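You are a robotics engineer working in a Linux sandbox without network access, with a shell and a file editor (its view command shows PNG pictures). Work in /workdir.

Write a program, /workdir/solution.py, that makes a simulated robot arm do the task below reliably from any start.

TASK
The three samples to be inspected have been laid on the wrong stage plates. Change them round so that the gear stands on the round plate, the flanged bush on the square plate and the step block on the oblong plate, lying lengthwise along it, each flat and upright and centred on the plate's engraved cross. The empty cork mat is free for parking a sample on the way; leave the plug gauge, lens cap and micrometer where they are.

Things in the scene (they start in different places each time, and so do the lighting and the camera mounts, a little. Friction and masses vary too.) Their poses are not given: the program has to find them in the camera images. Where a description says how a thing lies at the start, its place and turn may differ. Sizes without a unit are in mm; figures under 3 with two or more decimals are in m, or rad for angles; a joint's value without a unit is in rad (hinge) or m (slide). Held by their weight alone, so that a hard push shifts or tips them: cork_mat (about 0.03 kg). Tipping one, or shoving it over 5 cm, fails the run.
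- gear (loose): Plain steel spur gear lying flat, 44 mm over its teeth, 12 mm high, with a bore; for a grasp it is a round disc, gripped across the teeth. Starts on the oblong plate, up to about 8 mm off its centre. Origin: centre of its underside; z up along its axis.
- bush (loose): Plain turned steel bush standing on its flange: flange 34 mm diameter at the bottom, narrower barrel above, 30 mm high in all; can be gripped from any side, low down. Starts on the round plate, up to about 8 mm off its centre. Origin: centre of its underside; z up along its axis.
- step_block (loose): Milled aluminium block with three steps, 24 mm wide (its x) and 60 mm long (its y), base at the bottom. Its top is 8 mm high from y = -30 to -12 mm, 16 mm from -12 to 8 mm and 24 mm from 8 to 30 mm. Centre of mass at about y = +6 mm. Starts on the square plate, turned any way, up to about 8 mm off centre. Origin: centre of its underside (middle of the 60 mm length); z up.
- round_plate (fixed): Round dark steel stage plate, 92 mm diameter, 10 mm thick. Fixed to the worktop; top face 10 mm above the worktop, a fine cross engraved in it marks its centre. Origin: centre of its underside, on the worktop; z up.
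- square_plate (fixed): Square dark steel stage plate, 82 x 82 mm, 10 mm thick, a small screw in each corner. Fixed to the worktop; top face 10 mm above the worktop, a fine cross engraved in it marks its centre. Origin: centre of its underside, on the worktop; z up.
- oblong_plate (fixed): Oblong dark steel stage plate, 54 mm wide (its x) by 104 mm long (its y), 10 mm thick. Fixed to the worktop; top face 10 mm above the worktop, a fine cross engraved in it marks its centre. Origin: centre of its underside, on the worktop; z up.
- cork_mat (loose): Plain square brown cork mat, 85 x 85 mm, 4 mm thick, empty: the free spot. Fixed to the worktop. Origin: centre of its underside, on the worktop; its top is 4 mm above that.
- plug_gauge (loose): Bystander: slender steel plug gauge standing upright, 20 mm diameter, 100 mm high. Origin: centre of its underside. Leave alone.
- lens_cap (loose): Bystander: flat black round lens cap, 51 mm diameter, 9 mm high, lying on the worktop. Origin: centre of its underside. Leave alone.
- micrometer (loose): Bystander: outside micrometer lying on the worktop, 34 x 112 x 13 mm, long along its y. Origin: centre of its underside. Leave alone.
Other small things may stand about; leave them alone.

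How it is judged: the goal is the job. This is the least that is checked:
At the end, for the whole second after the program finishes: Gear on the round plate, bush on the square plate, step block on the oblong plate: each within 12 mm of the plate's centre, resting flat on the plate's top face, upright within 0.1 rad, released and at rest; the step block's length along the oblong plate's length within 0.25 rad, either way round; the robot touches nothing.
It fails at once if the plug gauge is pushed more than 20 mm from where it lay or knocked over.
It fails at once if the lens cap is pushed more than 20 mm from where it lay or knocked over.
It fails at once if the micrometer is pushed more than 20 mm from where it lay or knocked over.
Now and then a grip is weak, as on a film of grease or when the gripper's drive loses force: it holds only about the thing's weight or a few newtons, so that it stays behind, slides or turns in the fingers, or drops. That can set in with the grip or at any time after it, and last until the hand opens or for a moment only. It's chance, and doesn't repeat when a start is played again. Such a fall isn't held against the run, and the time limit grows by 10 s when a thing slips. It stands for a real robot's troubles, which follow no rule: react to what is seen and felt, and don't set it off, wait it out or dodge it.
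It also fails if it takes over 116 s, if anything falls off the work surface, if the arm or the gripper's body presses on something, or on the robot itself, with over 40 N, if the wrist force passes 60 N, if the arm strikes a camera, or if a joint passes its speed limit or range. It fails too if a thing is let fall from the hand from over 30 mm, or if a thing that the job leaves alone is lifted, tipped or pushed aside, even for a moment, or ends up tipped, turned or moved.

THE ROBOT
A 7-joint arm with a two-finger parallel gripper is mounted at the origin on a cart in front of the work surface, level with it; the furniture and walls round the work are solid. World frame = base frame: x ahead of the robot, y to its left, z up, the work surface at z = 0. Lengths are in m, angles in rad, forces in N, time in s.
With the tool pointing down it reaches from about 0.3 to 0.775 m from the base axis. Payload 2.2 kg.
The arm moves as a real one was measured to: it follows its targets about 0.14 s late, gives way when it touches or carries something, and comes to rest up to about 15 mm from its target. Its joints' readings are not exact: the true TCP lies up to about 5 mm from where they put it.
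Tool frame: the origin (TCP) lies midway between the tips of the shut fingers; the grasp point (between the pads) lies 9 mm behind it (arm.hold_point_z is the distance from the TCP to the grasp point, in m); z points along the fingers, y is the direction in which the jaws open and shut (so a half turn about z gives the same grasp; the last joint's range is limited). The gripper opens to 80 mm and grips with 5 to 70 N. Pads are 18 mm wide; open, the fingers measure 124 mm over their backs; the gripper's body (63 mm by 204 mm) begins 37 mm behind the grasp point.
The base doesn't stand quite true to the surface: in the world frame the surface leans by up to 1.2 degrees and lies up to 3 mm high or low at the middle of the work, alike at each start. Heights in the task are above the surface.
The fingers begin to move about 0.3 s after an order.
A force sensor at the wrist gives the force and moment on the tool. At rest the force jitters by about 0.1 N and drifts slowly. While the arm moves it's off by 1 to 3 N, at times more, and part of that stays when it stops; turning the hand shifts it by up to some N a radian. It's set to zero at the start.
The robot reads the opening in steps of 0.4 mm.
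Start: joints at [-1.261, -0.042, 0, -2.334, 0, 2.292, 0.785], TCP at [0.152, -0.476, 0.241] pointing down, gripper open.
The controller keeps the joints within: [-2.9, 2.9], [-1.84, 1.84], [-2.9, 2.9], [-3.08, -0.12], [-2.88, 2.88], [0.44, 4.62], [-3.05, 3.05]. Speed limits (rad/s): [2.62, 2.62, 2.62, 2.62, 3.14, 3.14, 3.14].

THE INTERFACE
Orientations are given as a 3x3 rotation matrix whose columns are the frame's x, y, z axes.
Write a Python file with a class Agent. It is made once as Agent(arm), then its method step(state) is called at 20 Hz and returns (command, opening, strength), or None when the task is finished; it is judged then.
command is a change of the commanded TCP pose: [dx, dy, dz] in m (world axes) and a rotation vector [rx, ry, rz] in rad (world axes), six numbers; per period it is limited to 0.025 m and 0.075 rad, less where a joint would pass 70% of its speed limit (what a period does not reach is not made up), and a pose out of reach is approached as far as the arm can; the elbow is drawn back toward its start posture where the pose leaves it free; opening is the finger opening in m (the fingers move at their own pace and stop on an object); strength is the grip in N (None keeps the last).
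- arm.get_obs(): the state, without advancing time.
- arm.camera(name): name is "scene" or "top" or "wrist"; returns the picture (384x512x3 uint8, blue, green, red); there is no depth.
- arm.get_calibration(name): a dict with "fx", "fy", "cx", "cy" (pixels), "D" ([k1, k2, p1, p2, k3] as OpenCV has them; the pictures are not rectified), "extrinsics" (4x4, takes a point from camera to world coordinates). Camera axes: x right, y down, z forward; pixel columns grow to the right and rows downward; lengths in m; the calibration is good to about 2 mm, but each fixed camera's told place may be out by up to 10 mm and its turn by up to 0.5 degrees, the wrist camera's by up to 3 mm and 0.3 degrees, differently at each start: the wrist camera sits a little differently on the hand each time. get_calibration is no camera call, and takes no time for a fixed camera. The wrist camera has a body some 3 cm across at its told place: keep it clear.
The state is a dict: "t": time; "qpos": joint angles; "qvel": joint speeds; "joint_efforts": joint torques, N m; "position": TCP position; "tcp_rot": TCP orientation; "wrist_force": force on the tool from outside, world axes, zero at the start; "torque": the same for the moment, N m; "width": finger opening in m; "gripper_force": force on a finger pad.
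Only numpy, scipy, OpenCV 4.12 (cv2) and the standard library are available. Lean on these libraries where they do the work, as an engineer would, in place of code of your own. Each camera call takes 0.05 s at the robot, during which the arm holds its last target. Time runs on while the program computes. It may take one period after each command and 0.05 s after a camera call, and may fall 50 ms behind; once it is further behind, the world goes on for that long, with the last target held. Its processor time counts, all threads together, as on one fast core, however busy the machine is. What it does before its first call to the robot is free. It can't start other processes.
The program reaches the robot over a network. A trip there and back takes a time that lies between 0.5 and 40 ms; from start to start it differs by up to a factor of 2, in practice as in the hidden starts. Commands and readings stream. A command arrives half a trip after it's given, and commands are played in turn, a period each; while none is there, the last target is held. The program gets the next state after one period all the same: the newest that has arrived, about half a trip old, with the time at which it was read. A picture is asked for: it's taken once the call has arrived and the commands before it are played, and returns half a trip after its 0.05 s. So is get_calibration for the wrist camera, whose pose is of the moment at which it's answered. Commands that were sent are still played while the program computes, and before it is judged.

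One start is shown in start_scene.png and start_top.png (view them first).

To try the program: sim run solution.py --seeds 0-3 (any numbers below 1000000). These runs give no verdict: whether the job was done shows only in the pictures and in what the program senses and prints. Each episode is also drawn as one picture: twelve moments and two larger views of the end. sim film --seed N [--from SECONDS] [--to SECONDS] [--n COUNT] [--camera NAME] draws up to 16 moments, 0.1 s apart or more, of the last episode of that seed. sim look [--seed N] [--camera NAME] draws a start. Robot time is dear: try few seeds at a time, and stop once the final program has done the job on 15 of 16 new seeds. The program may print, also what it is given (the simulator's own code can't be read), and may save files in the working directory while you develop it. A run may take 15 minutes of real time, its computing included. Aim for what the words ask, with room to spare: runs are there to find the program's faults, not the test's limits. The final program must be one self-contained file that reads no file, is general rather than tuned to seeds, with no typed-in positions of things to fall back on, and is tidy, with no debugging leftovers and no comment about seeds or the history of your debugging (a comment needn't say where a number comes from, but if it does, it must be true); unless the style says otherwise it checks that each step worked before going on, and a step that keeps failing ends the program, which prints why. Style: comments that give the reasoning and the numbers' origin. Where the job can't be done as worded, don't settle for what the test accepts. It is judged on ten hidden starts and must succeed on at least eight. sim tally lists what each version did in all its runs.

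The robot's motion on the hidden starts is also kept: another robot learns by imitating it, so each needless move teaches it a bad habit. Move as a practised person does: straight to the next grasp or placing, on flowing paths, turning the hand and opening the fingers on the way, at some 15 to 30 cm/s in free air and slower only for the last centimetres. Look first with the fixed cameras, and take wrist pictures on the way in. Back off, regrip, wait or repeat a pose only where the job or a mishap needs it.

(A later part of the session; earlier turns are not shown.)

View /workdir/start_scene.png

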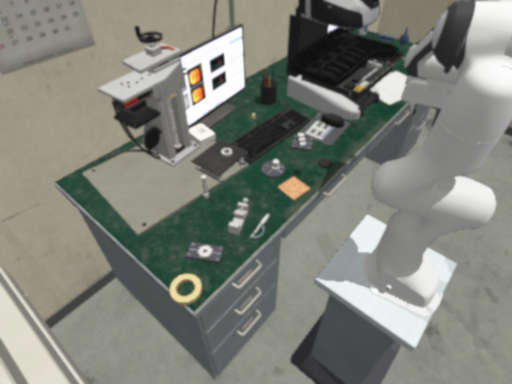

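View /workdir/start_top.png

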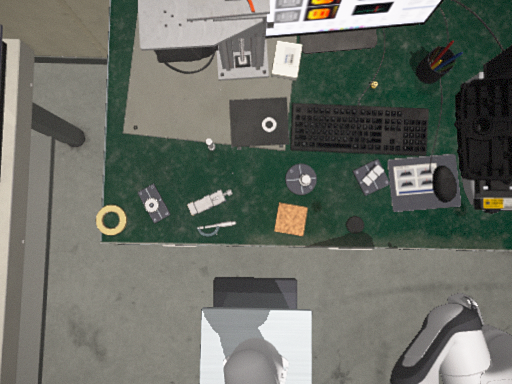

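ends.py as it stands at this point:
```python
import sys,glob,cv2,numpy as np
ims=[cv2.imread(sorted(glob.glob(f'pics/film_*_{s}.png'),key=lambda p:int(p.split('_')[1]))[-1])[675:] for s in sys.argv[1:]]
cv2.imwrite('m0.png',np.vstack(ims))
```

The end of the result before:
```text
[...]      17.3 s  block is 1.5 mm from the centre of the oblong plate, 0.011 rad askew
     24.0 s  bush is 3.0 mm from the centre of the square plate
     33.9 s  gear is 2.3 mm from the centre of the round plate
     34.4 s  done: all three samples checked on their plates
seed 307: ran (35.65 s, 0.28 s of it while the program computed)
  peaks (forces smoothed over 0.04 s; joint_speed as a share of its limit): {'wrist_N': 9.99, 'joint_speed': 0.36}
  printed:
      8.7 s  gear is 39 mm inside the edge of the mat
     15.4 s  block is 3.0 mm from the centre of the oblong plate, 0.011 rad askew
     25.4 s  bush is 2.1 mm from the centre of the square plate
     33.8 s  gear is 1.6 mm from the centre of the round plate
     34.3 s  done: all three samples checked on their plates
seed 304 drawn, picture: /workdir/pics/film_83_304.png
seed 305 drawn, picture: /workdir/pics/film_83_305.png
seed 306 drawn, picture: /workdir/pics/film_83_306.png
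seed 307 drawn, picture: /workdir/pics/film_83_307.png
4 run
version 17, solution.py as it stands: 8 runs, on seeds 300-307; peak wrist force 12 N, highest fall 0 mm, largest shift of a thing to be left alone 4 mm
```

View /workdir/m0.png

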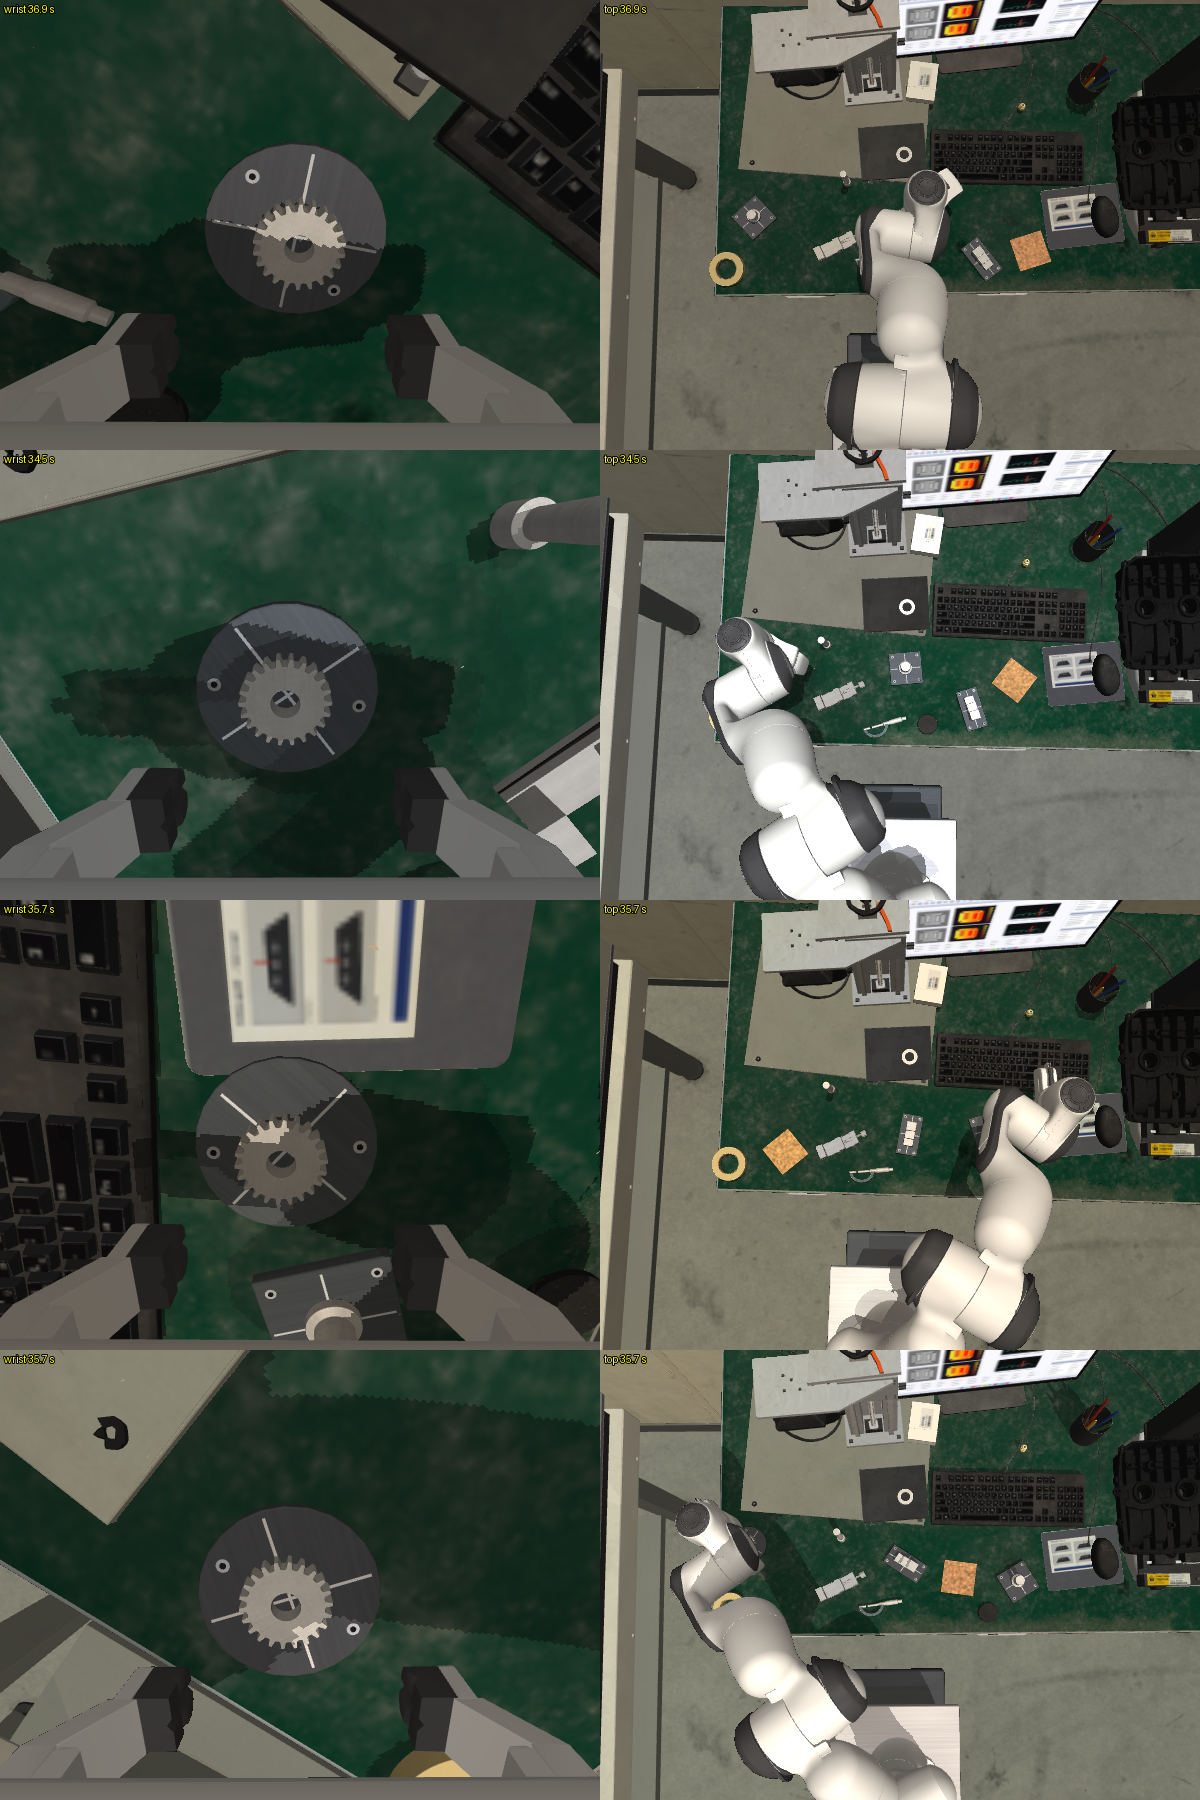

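```bash
cd /workdir && sim run solution.py --seeds 308-311; python3 ends.py 308 309 310 311; sim tally | tail -1
```

View /workdir/m0.png

```text
seed 308: ran (34.3 s, 0.27 s of it while the program computed)
  peaks (forces smoothed over 0.04 s; joint_speed as a share of its limit): {'wrist_N': 8.91, 'joint_speed': 0.23}
  printed:
      8.3 s  gear is 41 mm inside the edge of the mat
     16.9 s  block is 1.9 mm from the centre of the oblong plate, 0.011 rad askew
     24.8 s  bush is 2.3 mm from the centre of the square plate
     32.5 s  gear is 0.4 mm from the centre of the round plate
     33.0 s  done: all three samples checked on their plates
seed 309: ran (36.33 s, 0.27 s of it while the program computed)
  peaks (forces smoothed over 0.04 s; joint_speed as a share of its limit): {'wrist_N': 9.0, 'joint_speed': 0.55}
  printed:
      8.0 s  gear is 39 mm inside the edge of the mat
     16.1 s  block is 2.4 mm from the centre of the oblong plate, 0.011 rad askew
     24.5 s  bush is 1.9 mm from the centre of the square plate
     34.5 s  gear is 1.0 mm from the centre of the round plate
     35.0 s  done: all three samples checked on their plates
seed 310: ran (42.03 s, 0.26 s of it while the program computed)
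  peaks (forces smoothed over 0.04 s; joint_speed as a share of its limit): {'wrist_N': 8.89, 'joint_speed': 0.41}
  printed:
      8.3 s  gear is 40 mm inside the edge of the mat
     17.4 s  block is 1.7 mm from the centre of the oblong plate, 0.004 rad askew
     21.4 s  bush: the grip went weak on lifting, so it was put back
     24.9 s  bush: the grip went weak on lifting, so it was put back
     33.0 s  bush is 1.7 mm from the centre of the square plate
     40.2 s  gear is 2.9 mm from the centre of the round plate
     40.7 s  done: all three samples checked on their plates
seed 311: ran (33.92 s, 0.27 s of it while the program computed)
  peaks (forces smoothed over 0.04 s; joint_speed as a share of its limit): {'wrist_N': 12.68, 'joint_speed': 0.37}
  printed:
      9.4 s  gear is 39 mm inside the edge of the mat
     16.7 s  block is 0.9 mm from the centre of the oblong plate, 0.000 rad askew
     23.0 s  bush is 2.1 mm from the centre of the square plate
     32.1 s  gear is 2.0 mm from the centre of the round plate
     32.6 s  done: all three samples checked on their plates
seed 308 drawn, picture: /workdir/pics/film_87_308.png
seed 309 drawn, picture: /workdir/pics/film_87_309.png
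seed 310 drawn, picture: /workdir/pics/film_87_310.png
seed 311 drawn, picture: /workdir/pics/film_87_311.png
4 run
version 17, solution.py as it stands: 12 runs, on seeds 300-311; peak wrist force 13 N, highest fall 0 mm, largest shift of a thing to be left alone 4 mm
```

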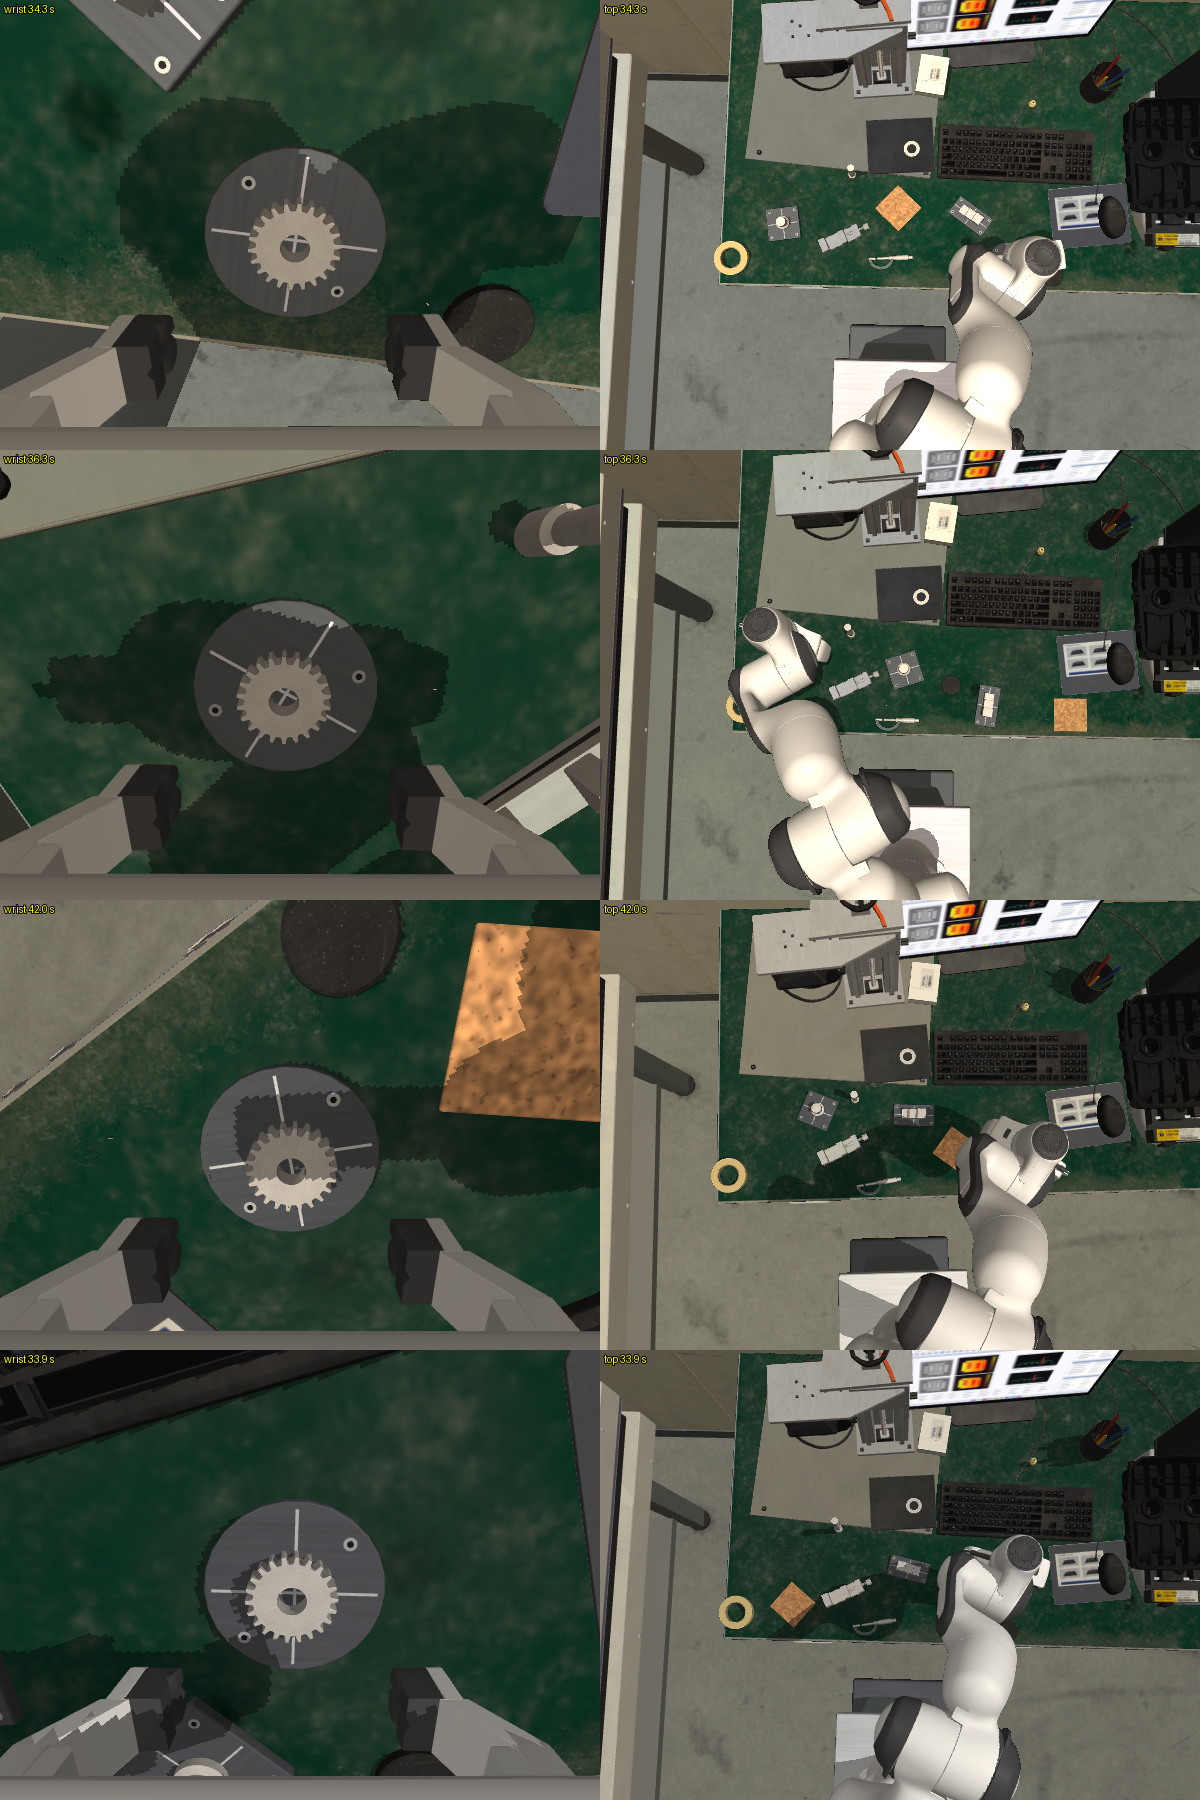

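```bash
cd /workdir && sim run solution.py --seeds 312-315; python3 ends.py 312 313 314 315; sim tally
```

View /workdir/m0.png

```text
seed 312: ran (33.42 s, 0.26 s of it while the program computed)
  peaks (forces smoothed over 0.04 s; joint_speed as a share of its limit): {'wrist_N': 10.37, 'joint_speed': 0.47}
  printed:
      9.7 s  gear is 41 mm inside the edge of the mat
     17.2 s  block is 1.5 mm from the centre of the oblong plate, 0.013 rad askew
     23.7 s  bush is 3.0 mm from the centre of the square plate
     31.6 s  gear is 1.2 mm from the centre of the round plate
     32.1 s  done: all three samples checked on their plates
seed 313: ran (38.94 s, 0.26 s of it while the program computed)
  peaks (forces smoothed over 0.04 s; joint_speed as a share of its limit): {'wrist_N': 9.38, 'joint_speed': 0.38}
  printed:
      8.4 s  gear is 32 mm inside the edge of the mat
     16.1 s  block is 5.7 mm from the centre of the oblong plate, 0.026 rad askew
     21.0 s  bush: the grip went weak on lifting, so it was put back
     29.4 s  bush is 2.1 mm from the centre of the square plate
     37.1 s  gear is 0.6 mm from the centre of the round plate
     37.6 s  done: all three samples checked on their plates
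seed 314: ran (34.65 s, 0.33 s of it while the program computed)
  peaks (forces smoothed over 0.04 s; joint_speed as a share of its limit): {'wrist_N': 6.06, 'joint_speed': 0.38}
  printed:
      8.4 s  gear is 41 mm inside the edge of the mat
     16.7 s  block is 2.9 mm from the centre of the oblong plate, 0.009 rad askew
     25.3 s  bush is 2.0 mm from the centre of the square plate
     32.8 s  gear is 2.1 mm from the centre of the round plate
     33.3 s  done: all three samples checked on their plates
seed 315: ran (37.05 s, 0.37 s of it while the program computed)
  peaks (forces smoothed over 0.04 s; joint_speed as a share of its limit): {'wrist_N': 13.38, 'joint_speed': 0.53}
  printed:
      8.3 s  gear is 39 mm inside the edge of the mat
     14.8 s  block is 2.1 mm from the centre of the oblong plate, 0.006 rad askew
     19.6 s  bush: it slipped out of the fingers
     21.0 s  bush found again, upright
     28.4 s  bush is 2.3 mm from the centre of the square plate
     35.2 s  gear is 0.4 mm from the centre of the round plate
     35.7 s  done: all three samples checked on their plates
seed 312 drawn, picture: /workdir/pics/film_91_312.png
seed 313 drawn, picture: /workdir/pics/film_91_313.png
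seed 314 drawn, picture: /workdir/pics/film_91_314.png
seed 315 drawn, picture: /workdir/pics/film_91_315.png
4 run
versions 1-5: 34 runs
version 6, probe4.py: 1 runs, on seeds 3; peak wrist force 20 N, highest fall 0 mm, largest shift of a thing to be left alone 4 mm
version 7, dbg.py: 4 runs, on seeds 3-6; peak wrist force 12 N, highest fall 0 mm, largest shift of a thing to be left alone 4 mm
version 8, dbg.py: 6 runs, on seeds 6-11; peak wrist force 16 N, highest fall 0 mm, largest shift of a thing to be left alone 4 mm
version 9, drop.py: 2 runs, on seeds 12-13; peak wrist force 12 N, highest fall 54 mm, largest shift of a thing to be left alone 8 mm
version 10, drop.py: 3 runs, on seeds 12-14; peak wrist force 20 N, highest fall 75 mm, largest shift of a thing to be left alone 4 mm
version 11, drop.py: 4 runs, on seeds 14-17; peak wrist force 29 N, highest fall 47 mm, largest shift of a thing to be left alone 4 mm
version 12, dbg.py: 2 runs, on seeds 4,12; peak wrist force 14 N, highest fall 0 mm, largest shift of a thing to be left alone 4 mm
version 13, solution.py: 12 runs, on seeds 100-111; peak wrist force 50 N, highest fall 2 mm, largest shift of a thing to be left alone 4 mm
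version 14, dbg.py: 2 runs, on seeds 110,236; peak wrist force 8 N, highest fall 0 mm, largest shift of a thing to be left alone 4 mm
version 15, drop.py: 2 runs, on seeds 229,247; peak wrist force 15 N, highest fall 45 mm, largest shift of a thing to be left alone 4 mm
version 16, solution.py: 3 runs, on seeds 202,234,249; peak wrist force 12 N, highest fall 0 mm, largest shift of a thing to be left alone 4 mm
version 17, solution.py as it stands: 16 runs, on seeds 300-315; peak wrist force 13 N, highest fall 29 mm, largest shift of a thing to be left alone 4 mm
```

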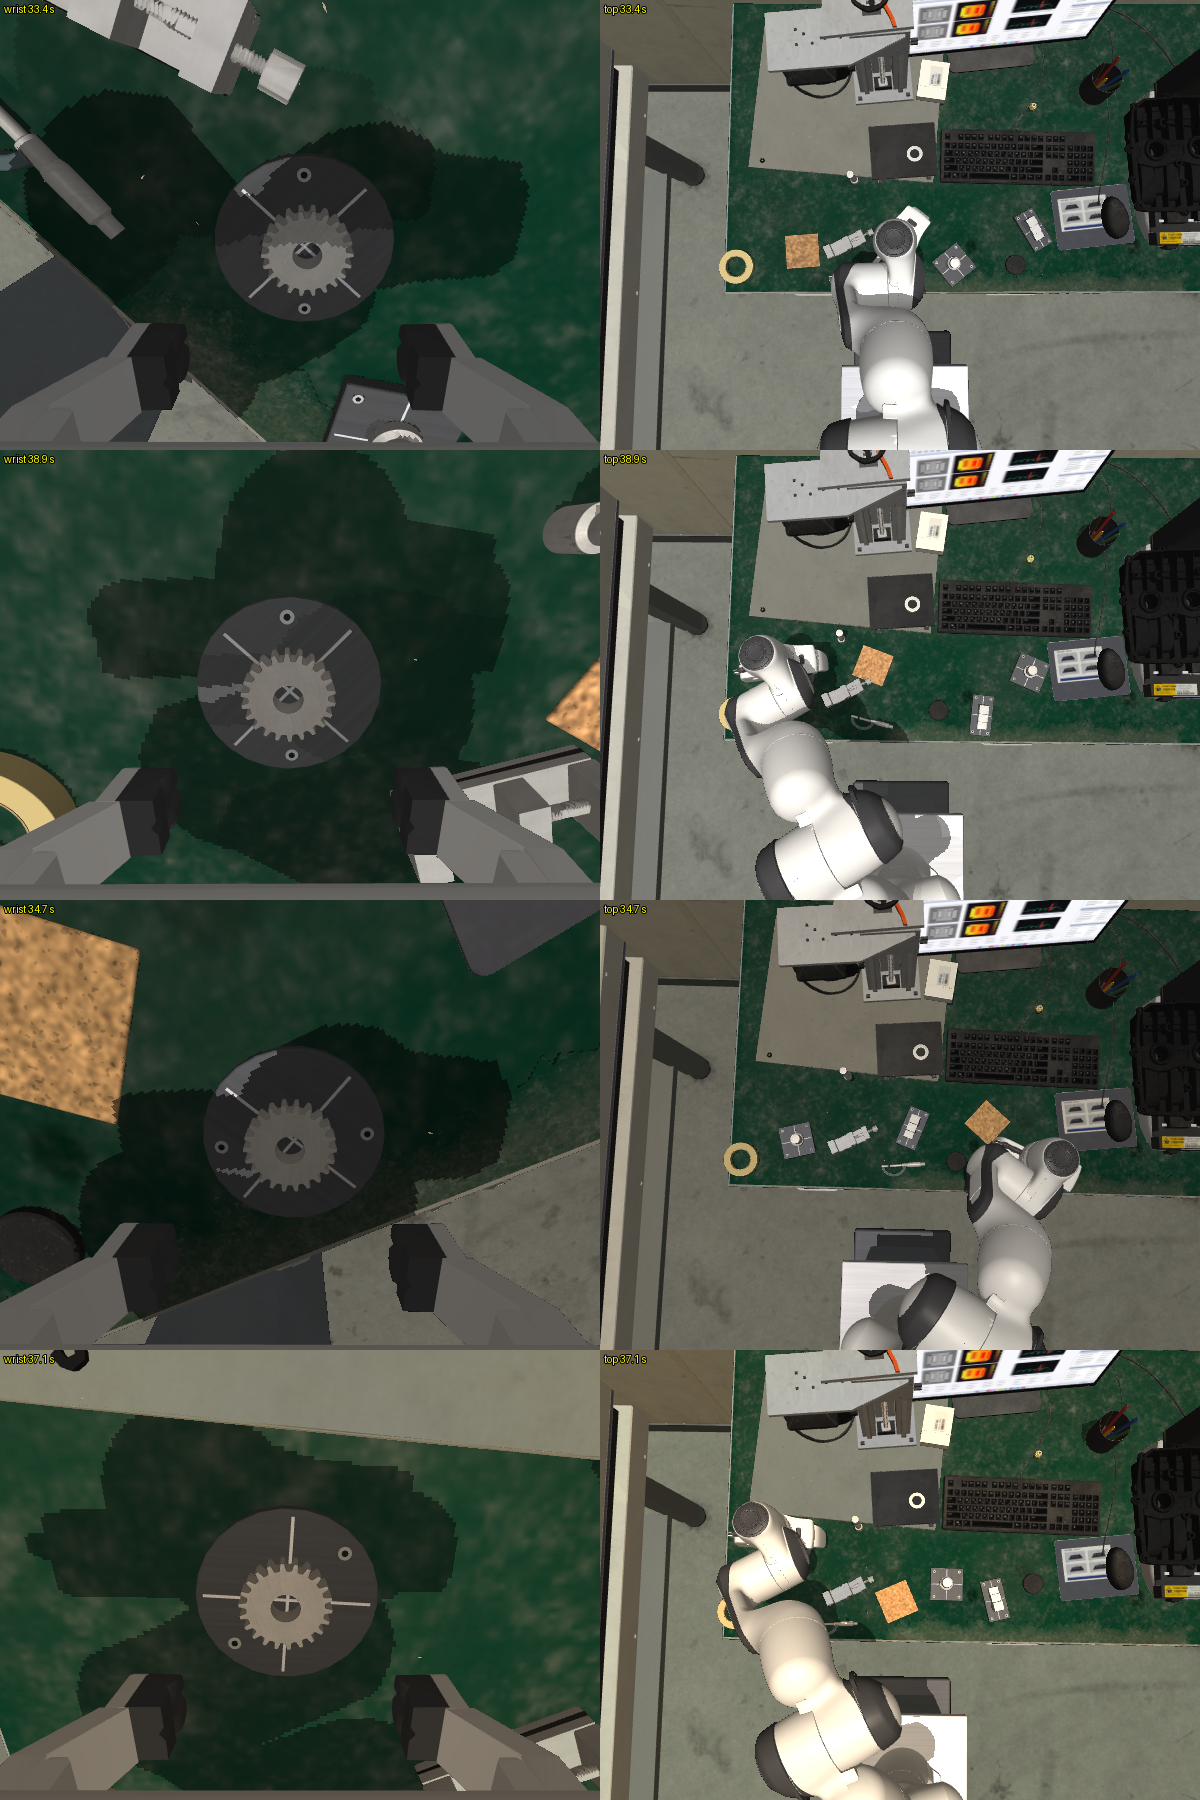

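```bash
cd /workdir && p=$(sim film --seed 315 --from 18.2 --to 20.4 --n 12 --camera wrist | sed 's/picture: //'); cp $p m0.png
```

View /workdir/m0.png

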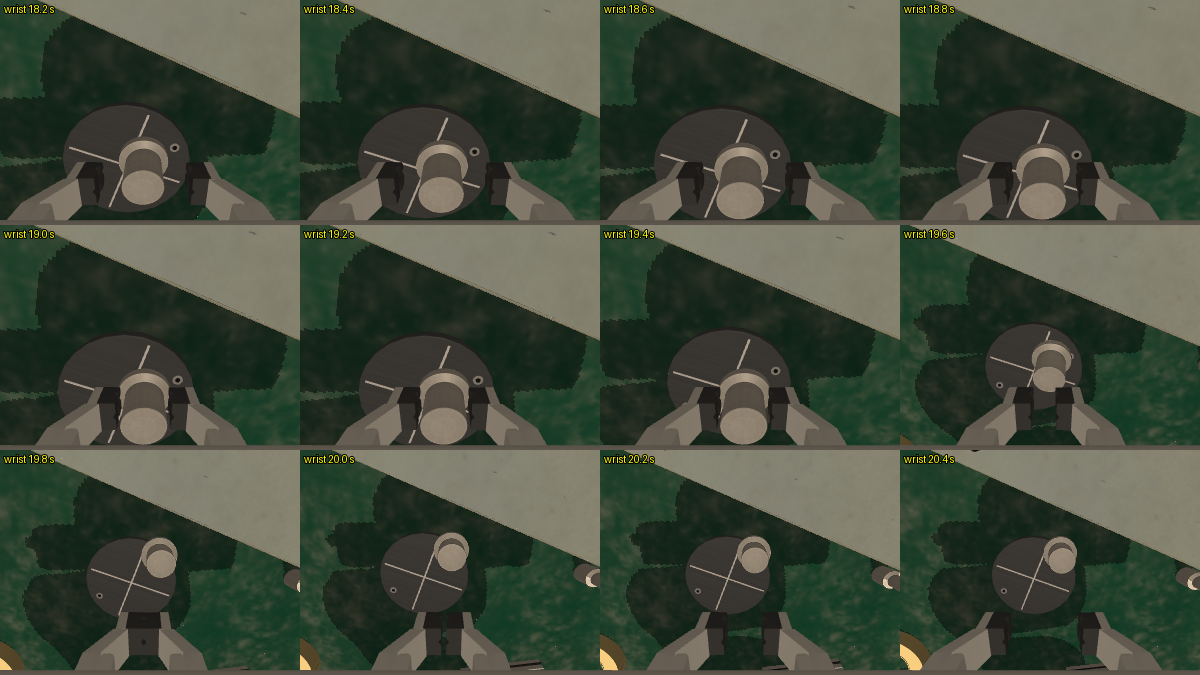

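```bash
cd /workdir && python3 - <<'EOF'
import pickle,glob,numpy as np
for f in sorted(glob.glob('data/run_*.pkl'))+sorted(glob.glob('old/**/run_*.pkl',recursive=True)):
    try: LOG=pickle.load(open(f,'rb'))[0]
    except Exception as e: print(f,e); continue
    t=np.array([l[0]['t'] for l in LOG]); w=np.array([l[0]['width'] for l in LOG])*1e3; g=np.array([l[0]['gripper_force'] for l in LOG]); op=np.array([l[3] for l in LOG]); z=np.array([l[0]['position'][2] for l in LOG])*1e3
    c=np.flatnonzero(np.diff(np.r_[0,op==0,0])).reshape(-1,2)
    for a,b in c:
        k=[i for i in range(a,b) if g[i]>20]
        if not k: print(f[-8:],'no force',t[a].round(1),w[b-1].round(1),g[a:b].max().round(1)); continue
        i=k[0]+2; e=min(b+4,len(t)); W=w[i:e]; G=g[i:e]
        if len(W)==0: continue
        if 27<W[0]<36 or G.min()<20:
            print(f[-8:],f't {t[i]:.1f} w {W[0]:.1f}->{W[-1]:.1f} min {W.min():.1f} force {G.min():.1f}..{G.max():.1f}', '' if G.min()>20 else f'\n      w {W[:16].round(1)}\n      g {G[:16].round(0)}\n      z {(z[i:e]-z[i])[:16].round(0)}')
EOF
```

```text
9293.pkl t 4.4 w 42.9->43.3 min 42.9 force 17.2..30.0 
      w [42.9 42.9 42.9 42.9 42.9 42.9 42.9 42.9 42.9 42.9 42.9 42.9 42.9 42.9
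 42.9 42.9]
      g [30. 30. 30. 30. 30. 30. 30. 30. 30. 30. 30. 30. 30. 30. 30. 30.]
      z [ 0. -0.  0.  0.  0.  1.  3.  7. 12. 19. 27. 34. 40. 45. 49. 50.]
9293.pkl t 11.0 w 23.6->1.2 min 1.2 force 0.0..30.0 
      w [23.6 23.6 23.6 23.6 23.6 23.6 23.6 23.6 23.6 23.6 23.6 23.6 23.6 23.6
 23.6 23.6]
      g [30. 30. 30. 30. 30. 30. 30. 30. 30. 30. 30. 30. 30. 30. 30. 30.]
      z [ 0.  0. -0.  0.  0.  0.  2.  5.  9. 16. 22. 29. 35. 41. 45. 48.]
9293.pkl t 17.2 w 23.6->23.6 min 23.6 force 6.6..30.0 
      w [23.6 23.6 23.6 23.6 23.6 23.6 23.6 23.6 23.6 23.6 23.6 23.6 23.6 23.6
 23.6 23.6]
      g [30. 30. 30. 30. 30. 30. 30. 30. 30. 30. 30. 30. 30. 30. 30. 30.]
      z [ 0. -0. -0.  0.  0.  0.  2.  5. 10. 16. 24. 32. 40. 47. 53. 56.]
9293.pkl t 25.6 w 29.9->3.5 min 3.5 force 0.0..29.4 
      w [29.9 29.9 29.9 29.9 29.9 29.9 29.9 29.9 29.9 29.9 29.9 29.9 29.9 29.9
 29.9 29.9]
      g [29. 29. 29. 29. 29. 29. 29. 29. 29. 29. 29. 29. 29. 29. 29. 29.]
      z [ 0. -0. -0.  0.  0.  1.  2.  6. 12. 19. 28. 37. 46. 53. 59. 63.]
9293.pkl t 32.6 w 30.7->30.7 min 30.7 force 29.5..30.1 
9293.pkl t 44.3 w 29.9->29.9 min 29.9 force 29.4..29.9 
8224.pkl t 14.2 w 24.0->1.2 min 1.2 force 0.0..29.8 
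      w [24.  24.  24.  24.  23.6 23.6 23.6 23.6 23.6 23.6 23.6 23.6 24.  24.
 24.  24. ]
      g [30. 30. 30. 30. 30. 30. 30. 30. 30. 30. 30. 30. 30. 30. 30. 30.]
      z [ 0. -0. -0. -0.  0.  0.  2.  5. 11. 18. 25. 33. 40. 47. 52. 55.]
8224.pkl t 50.5 w 30.3->0.8 min 0.8 force 0.0..29.4 
      w [30.3 30.3 30.3 30.3 30.3 30.3 30.3 30.3 30.3 30.3 30.3 30.3 30.3 30.3
 30.3 30.3]
      g [29. 29. 29. 29. 29. 29. 29. 29. 29. 29. 29. 29. 29. 29. 29. 29.]
      z [ 0. -0. -0.  0.  0.  1.  2.  5.  9. 14. 20. 24. 28. 30. 32. 32.]
8224.pkl t 56.2 w 29.6->29.6 min 29.6 force 29.5..30.0 
4316.pkl t 11.7 w 23.6->0.8 min 0.8 force 0.0..29.9 
      w [23.6 23.6 23.6 23.6 23.6 23.6 23.6 23.6 23.6 23.6 23.6 23.6 23.6 23.6
 23.6 23.6]
      g [30. 30. 30. 30. 30. 30. 30. 30. 30. 30. 30. 30. 30. 30. 30. 30.]
      z [ 0.  0.  0.  0.  0.  1.  3.  7. 12. 18. 25. 32. 38. 43. 46. 47.]
4316.pkl t 36.1 w 29.9->3.2 min 3.2 force 0.0..29.4 
      w [29.9 29.9 29.9 29.9 29.9 29.9 29.9 29.9 29.9 29.9 29.9 29.9 29.9 29.9
 29.9 29.9]
      g [29. 29. 29. 29. 29. 29. 29. 29. 29. 29. 29. 29. 29. 29. 29. 29.]
      z [ 0. -0.  0.  0.  0.  0.  1.  4.  9. 15. 23. 30. 36. 42. 46. 48.]
4316.pkl t 56.8 w 31.5->31.5 min 31.5 force 29.7..29.8 
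4316.pkl t 67.5 w 31.9->31.9 min 31.9 force 29.8..30.0 
4316.pkl t 80.0 w 30.7->30.7 min 30.7 force 29.3..30.0 
7651.pkl t 13.6 w 23.6->0.8 min 0.8 force 0.0..30.0 
      w [23.6 23.6 23.6 23.6 23.6 23.6 23.6 23.6 23.6 23.6 23.6 23.6 23.6 23.6
 23.6 23.6]
      g [30. 30. 30. 30. 30. 30. 30. 30. 30. 30. 30. 30. 30. 30. 30. 30.]
      z [ 0. -0.  0.  0.  0.  1.  4.  8. 14. 22. 29. 37. 43. 48. 51. 53.]
7651.pkl t 43.6 w 30.7->3.5 min 3.5 force 0.0..29.4 
      w [30.7 30.7 30.7 30.7 30.7 30.7 30.7 30.7 30.7 30.7 30.7 30.7 30.7 30.7
 30.7 30.7]
      g [29. 29. 29. 29. 29. 29. 29. 29. 29. 29. 29. 29. 29. 29. 29. 29.]
      z [ 0. -0. -0. -0.  0.  0.  2.  4.  8. 12. 18. 22. 26. 29. 32. 34.]
7651.pkl t 50.1 w 31.9->33.1 min 31.9 force 2.9..30.0 
      w [31.9 32.3 33.1 33.1 33.1 33.1 33.1 33.1]
      g [30. 17.  4.  3.  3.  3.  3.  3.]
      z [ 0. -0. -0.  0. -0. -0. -0. -0.]
7651.pkl t 53.7 w 31.9->31.9 min 31.9 force 30.0..30.0 
7651.pkl t 64.7 w 30.7->30.7 min 30.7 force 29.3..31.5 
7651.pkl t 71.5 w 30.3->28.8 min 28.8 force 12.2..29.4 
      w [30.3 30.3 29.9 29.9 29.2 28.8 28.8 28.8 28.8 28.8 28.8]
      g [29. 29. 15. 13. 12. 12. 12. 12. 12. 12. 12.]
      z [ 0. -0.  1.  2.  3.  4.  5.  5.  5.  5.  5.]
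7651.pkl t 75.2 w 29.2->0.4 min 0.4 force 0.0..29.6 
      w [29.2 29.2 29.2 29.2 29.2 29.2 29.2 29.2 29.2 29.2 29.2 29.2 29.2 29.2
 29.2 29.2]
      g [30. 30. 30. 30. 29. 29. 29. 29. 29. 29. 29. 29. 29. 29. 29. 29.]
      z [ 0. -0.  0.  0.  0.  0.  2.  4.  7. 11. 15. 19. 22. 23. 24. 25.]
7651.pkl t 80.2 w 29.9->29.9 min 29.9 force 29.5..30.0 
6700.pkl t 23.6 w 29.9->29.9 min 29.9 force 29.4..30.1 
3732.pkl t 21.9 w 30.7->30.7 min 30.7 force 29.2..29.9 
5725.pkl t 12.8 w 23.6->24.0 min 23.6 force 11.9..29.8 
      w [23.6 23.6 24.  24.  24.  24.  24.  24.  24.  24.  24. ]
      g [30. 30. 23. 13. 12. 12. 12. 12. 12. 12. 12.]
      z [0. 0. 0. 0. 0. 1. 1. 1. 1. 1. 1.]
5725.pkl t 16.6 w 23.6->23.6 min 23.6 force 13.0..30.0 
      w [23.6 23.6 23.6 23.6 23.6 23.6 23.6 23.6 23.6 23.6 23.6 23.6 23.6 23.6
 23.6 23.6]
      g [30. 30. 30. 30. 30. 30. 30. 30. 30. 30. 30. 30. 30. 30. 30. 30.]
      z [ 0. -0.  0.  0.  0.  1.  3.  7. 13. 20. 27. 34. 40. 44. 47. 48.]
5725.pkl t 25.2 w 30.7->31.1 min 30.7 force 3.7..29.4 
      w [30.7 30.7 31.1 31.5 31.5 31.1 31.1 31.1 31.1]
      g [29. 29.  7.  4.  4.  4.  4.  4.  4.]
      z [ 0. -0.  0.  1.  1.  1.  1.  1.  1.]
5725.pkl t 28.6 w 29.9->29.9 min 29.9 force 29.4..30.2 
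8672.pkl t 20.0 w 31.1->31.1 min 31.1 force 29.8..30.9 
5409.pkl t 4.0 w 42.9->16.5 min 16.5 force 0.0..30.0 
      w [42.9 42.9 42.9 42.9 42.9 42.9 42.9 42.9 42.9 42.9 42.9 42.9 42.9 42.9
 42.9 42.9]
      g [30. 30. 30. 30. 30. 30. 30. 30. 30. 30. 30. 30. 30. 30. 30. 30.]
      z [ 0. -0. -0.  0.  0.  0.  2.  5. 10. 16. 24. 31. 38. 44. 49. 51.]
5409.pkl t 9.8 w 42.9->42.9 min 42.9 force 9.1..30.0 
      w [42.9 42.9 42.9 42.9 42.9 42.9 42.9 42.9 42.9 42.9 42.9 42.9 42.9 42.9
 42.9 42.9]
      g [30. 30. 30. 30. 30. 30. 30. 30. 30. 30. 30. 30. 30. 30. 30. 30.]
      z [ 0.  0. -0. -0.  0.  0.  1.  4.  9. 15. 23. 31. 38. 45. 51. 56.]
5409.pkl t 16.3 w 23.6->0.4 min 0.4 force 0.0..29.9 
      w [23.6 23.6 23.6 23.6 23.6 23.6 23.6 23.6 23.6 23.6 23.6 23.6 23.6 23.6
 23.6 23.6]
      g [30. 30. 30. 30. 30. 30. 30. 30. 30. 30. 30. 30. 30. 30. 30. 30.]
      z [ 0.  0. -0.  0.  0.  0.  1.  4.  7. 12. 16. 20. 24. 26. 28. 29.]
5409.pkl t 30.3 w 29.9->29.9 min 29.9 force 29.4..30.3 
3821.pkl t 4.4 w 42.9->15.8 min 15.8 force 0.0..30.0 
      w [42.9 42.9 42.9 42.9 42.9 42.9 42.9 42.9 42.9 42.9 42.9 42.9 42.9 42.9
 42.9 42.9]
      g [30. 30. 30. 30. 30. 30. 30. 30. 30. 30. 30. 30. 30. 30. 30. 30.]
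      z [ 0. -0. -0.  0.  0.  0.  1.  4.  9. 15. 22. 29. 36. 42. 46. 49.]
3821.pkl t 19.6 w 23.6->1.2 min 1.2 force 0.0..29.9 
      w [23.6 23.6 23.6 23.6 23.6 23.6 23.6 23.6 23.6 23.6 23.6 23.6 23.6 23.6
 23.6 23.6]
      g [30. 30. 30. 30. 30. 30. 30. 30. 30. 30. 30. 30. 30. 30. 30. 30.]
      z [ 0. -0.  0.  0.  0.  1.  3.  7. 11. 17. 21. 26. 29. 30. 31. 31.]
3821.pkl t 31.5 w 30.7->31.5 min 30.7 force 2.1..29.7 
      w [30.7 30.7 31.1 31.5 31.5 31.5 31.5 31.5 31.5]
      g [30. 30.  9.  3.  2.  2.  2.  2.  2.]
      z [0. 0. 0. 1. 1. 1. 1. 1. 1.]
3821.pkl t 35.1 w 30.3->30.3 min 30.3 force 29.4..29.9 
3821.pkl t 42.9 w 42.9->43.3 min 42.9 force 12.7..30.0 
      w [42.9 42.9 43.3 43.3 43.3 43.3 43.3 43.3 43.3 43.3]
      g [30. 30. 19. 13. 13. 13. 13. 13. 13. 13.]
      z [ 0. -0. -0. -0.  0.  0.  0.  0.  0.  0.]
2590.pkl t 19.4 w 29.6->29.6 min 29.6 force 29.5..30.0 
4335.pkl t 10.9 w 23.6->0.8 min 0.8 force 0.0..30.0 
      w [23.6 23.6 23.6 24.  24.  24.  24.  24.  24.  23.6 23.6 15.4  6.3  2.4
  0.8]
      g [30. 30. 30. 12. 10. 10. 10. 10. 10. 10. 10.  0.  0.  0.  0.]
      z [ 0.  0. -0.  0.  0.  0.  2.  5.  9. 14. 21. 28. 35. 41. 47.]
9884.pkl t 11.4 w 24.0->0.4 min 0.4 force 0.0..29.8 
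      w [24. 24. 24. 24. 24. 24. 24. 24. 24. 24. 24. 24. 24. 24. 24. 24.]
      g [30. 30. 30. 30. 30. 30. 30. 30. 30. 30. 30. 30. 30. 30. 30. 30.]
      z [ 0.  0.  0.  0.  0.  0.  1.  4.  7. 12. 18. 25. 32. 39. 44. 49.]
9884.pkl t 25.8 w 30.7->30.7 min 30.7 force 29.2..31.2 
6784.pkl t 19.1 w 30.3->30.3 min 30.3 force 29.4..29.9 
8707.pkl t 20.3 w 28.8->28.8 min 28.8 force 29.5..31.3 
1077.pkl t 23.0 w 31.1->31.1 min 31.1 force 29.3..31.4 
9159.pkl t 10.6 w 23.6->23.6 min 23.6 force 8.2..30.0 
      w [23.6 23.6 23.6 23.6 23.6 23.6 23.6 23.6 23.6 23.6 23.6 23.6 23.6 23.6
 23.6 23.6]
      g [30. 30. 30. 30. 30. 30. 30. 30. 30. 30. 30. 30. 30. 30. 30. 30.]
      z [ 0. -0. -0. -0.  0.  0.  1.  3.  6. 10. 14. 17. 20. 22. 24. 25.]
9159.pkl t 18.7 w 29.9->29.9 min 29.9 force 29.3..30.0 
8081.pkl t 23.4 w 30.3->30.3 min 30.3 force 29.3..31.4 
0622.pkl t 20.4 w 30.3->30.3 min 30.3 force 29.4..33.0 
6361.pkl t 4.3 w 42.9->43.3 min 42.9 force 8.9..30.1 
      w [42.9 42.9 42.9 42.9 42.9 42.9 42.9 42.9 42.9 42.9 42.9 42.9 42.9 42.9
 42.9 42.9]
      g [30. 30. 30. 30. 30. 30. 30. 30. 30. 30. 30. 30. 30. 30. 30. 30.]
      z [ 0.  0.  0.  0.  0.  1.  2.  6. 12. 20. 29. 39. 49. 58. 66. 71.]
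6361.pkl t 21.3 w 29.9->29.9 min 29.9 force 29.2..29.8 
6714.pkl t 20.2 w 29.9->29.9 min 29.9 force 29.3..30.5 
7664.pkl t 14.2 w 23.6->23.6 min 23.6 force 11.0..30.0 
      w [23.6 23.6 23.6 23.6 23.6 23.6 23.6 23.6 23.6 23.6 23.6 23.6 23.6 23.6
 23.6 23.6]
      g [30. 30. 30. 30. 30. 30. 30. 30. 30. 30. 30. 30. 30. 30. 30. 30.]
      z [ 0. -0. -0.  0.  0.  1.  2.  6. 10. 15. 20. 24. 27. 30. 31. 31.]
7664.pkl t 21.2 w 29.6->29.6 min 29.6 force 29.3..29.9 
5278.pkl t 4.9 w 42.9->15.8 min 15.8 force 0.0..30.0 
      w [42.9 42.9 42.9 42.9 42.9 42.9 42.9 42.9 42.9 42.9 42.9 42.9 42.9 42.9
 42.9 42.9]
      g [30. 30. 30. 30. 30. 30. 30. 30. 30. 30. 30. 30. 30. 30. 30. 30.]
      z [ 0. -0. -0.  0.  0.  0.  2.  5. 10. 18. 27. 36. 45. 53. 60. 66.]
5278.pkl t 18.8 w 23.6->0.4 min 0.4 force 0.0..30.0 
      w [23.6 23.6 23.6 23.6 23.6 23.6 23.6 23.6 23.6 23.6 23.6 23.6 23.6 23.6
 23.6 23.6]
      g [30. 30. 30. 30. 30. 30. 30. 30. 30. 30. 30. 30. 30. 30. 30. 30.]
      z [ 0. -0. -0.  0.  0.  1.  3.  7. 12. 17. 23. 27. 30. 32. 33. 34.]
5278.pkl no force 24.3 0.4 3.8
5278.pkl no force 27.9 0.4 9.3
5278.pkl no force 31.4 0.4 2.6
5278.pkl no force 34.9 0.4 4.0
6448.pkl t 6.0 w 42.9->15.8 min 15.8 force 0.0..30.0 
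      w [42.9 42.9 42.9 42.9 42.9 42.9 42.9 42.9 42.9 42.9 42.9 42.9 42.9 42.9
 42.9 42.9]
      g [30. 30. 30. 30. 30. 30. 30. 30. 30. 30. 30. 30. 30. 30. 30. 30.]
      z [ 0. -0.  0.  0.  0.  1.  4.  8. 15. 23. 32. 41. 49. 55. 60. 63.]
6448.pkl t 18.1 w 23.6->0.8 min 0.8 force 0.0..30.0 
      w [23.6 23.6 23.6 23.6 23.6 23.6 23.6 23.6 23.6 23.6 23.6 23.6 23.6 23.6
 23.6 23.6]
      g [30. 30. 30. 30. 30. 30. 30. 30. 30. 30. 30. 30. 30. 30. 30. 30.]
      z [ 0. -0.  0.  0.  0.  0.  1.  2.  5. 11. 19. 30. 41. 53. 65. 76.]
6448.pkl t 59.2 w 29.9->3.2 min 3.2 force 0.0..29.5 
      w [29.9 29.9 29.9 29.9 29.9 29.9 29.9 29.9 29.9 29.9 29.9 29.9 29.9 29.9
 29.9 29.9]
      g [30. 30. 29. 29. 29. 29. 29. 29. 29. 29. 29. 29. 29. 29. 29. 29.]
      z [ 0.  0. -0.  0.  0.  1.  3.  6. 10. 15. 21. 26. 30. 32. 34. 34.]
6448.pkl t 65.2 w 30.7->0.4 min 0.4 force 0.0..29.5 
      w [30.7 30.7 30.7 30.7 30.7 30.7 30.7 30.7 30.7 30.7 21.3 11.   3.9  1.6
  0.4]
      g [29. 29. 29. 29. 29. 29. 29. 29. 29. 29.  0.  0.  0.  0.  0.]
      z [ 0. -0.  0.  0.  0.  1.  3.  7. 12. 18. 25. 32. 38. 42. 44.]
6448.pkl t 69.5 w 30.7->30.7 min 30.7 force 29.2..30.3 
9236.pkl t 13.8 w 23.6->0.8 min 0.8 force 0.0..30.0 
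      w [23.6 23.6 23.6 23.6 23.6 23.6 23.6 23.6 23.6 23.6 23.6 23.6 23.6 23.6
 23.6 23.6]
      g [30. 30. 30. 30. 30. 30. 30. 30. 30. 30. 30. 30. 30. 30. 30. 30.]
      z [ 0.  0. -0.  0.  0.  1.  4.  7. 12. 17. 22. 27. 30. 32. 33. 33.]
9236.pkl t 20.2 w 23.6->24.0 min 23.6 force 4.7..30.0 
      w [23.6 23.6 23.6 23.6 23.6 23.6 23.6 23.6 23.6 23.6 23.6 23.6 23.6 23.6
 23.6 23.6]
      g [30. 30. 30. 30. 30. 30. 30. 30. 30. 30. 30. 30. 30. 30. 30. 30.]
      z [ 0. -0. -0. -0.  0.  1.  2.  5. 10. 16. 22. 28. 33. 37. 39. 40.]
9236.pkl t 26.8 w 30.3->30.3 min 30.3 force 29.4..31.4 
3050.pkl t 13.2 w 23.6->0.4 min 0.4 force 0.0..29.9 
      w [23.6 23.6 23.6 23.6 23.6 23.6 23.6 23.6 23.6 23.6 23.6 23.6 23.6 23.6
 23.6 23.6]
      g [30. 30. 30. 30. 30. 30. 30. 30. 30. 30. 30. 30. 30. 30. 30. 30.]
      z [ 0.  0. -0. -0.  0.  1.  2.  6. 11. 18. 26. 34. 41. 48. 53. 56.]
3050.pkl t 40.0 w 27.2->25.2 min 25.2 force 26.5..28.6 
4178.pkl t 13.7 w 23.6->0.8 min 0.8 force 0.0..30.0 
      w [23.6 23.6 23.6 23.6 23.6 23.6 23.6 23.6 23.6 23.6 23.6 23.6 23.6 23.6
 23.6 23.6]
      g [30. 30. 30. 30. 30. 30. 30. 30. 30. 30. 30. 30. 30. 30. 30. 30.]
      z [ 0.  0.  0.  0.  0.  0.  1.  2.  5. 11. 18. 28. 40. 52. 64. 74.]
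4178.pkl t 25.9 w 63.0->63.8 min 63.0 force 6.0..30.0 
      w [63.  63.  63.8 63.8 63.8 63.8 63.8 63.8 63.8]
      g [30. 30.  9.  6.  6.  6.  6.  6.  6.]
      z [ 0.  0.  0.  0. -0. -0. -0. -0. -1.]
4178.pkl t 40.8 w 59.5->59.9 min 59.5 force 7.3..30.0 
      w [59.5 59.5 59.9 59.9 59.9 59.9 59.9 59.9 59.9]
      g [30. 30.  9.  7.  7.  7.  7.  7.  7.]
      z [0. 0. 0. 0. 0. 0. 0. 0. 0.]
4178.pkl t 45.7 w 59.5->59.5 min 59.5 force 14.5..30.0 
      w [59.5 59.5 59.5 59.5 59.5 59.5 59.5 59.5 59.5 59.5 59.5 59.5 59.5 59.5
 59.5 59.5]
      g [30. 30. 30. 30. 30. 30. 30. 30. 30. 30. 30. 30. 30. 30. 30. 30.]
      z [ 0.  0.  0.  0.  0.  1.  3.  7. 12. 20. 28. 35. 43. 49. 53. 55.]
4178.pkl t 63.8 w 29.9->29.9 min 29.9 force 29.4..29.5
```

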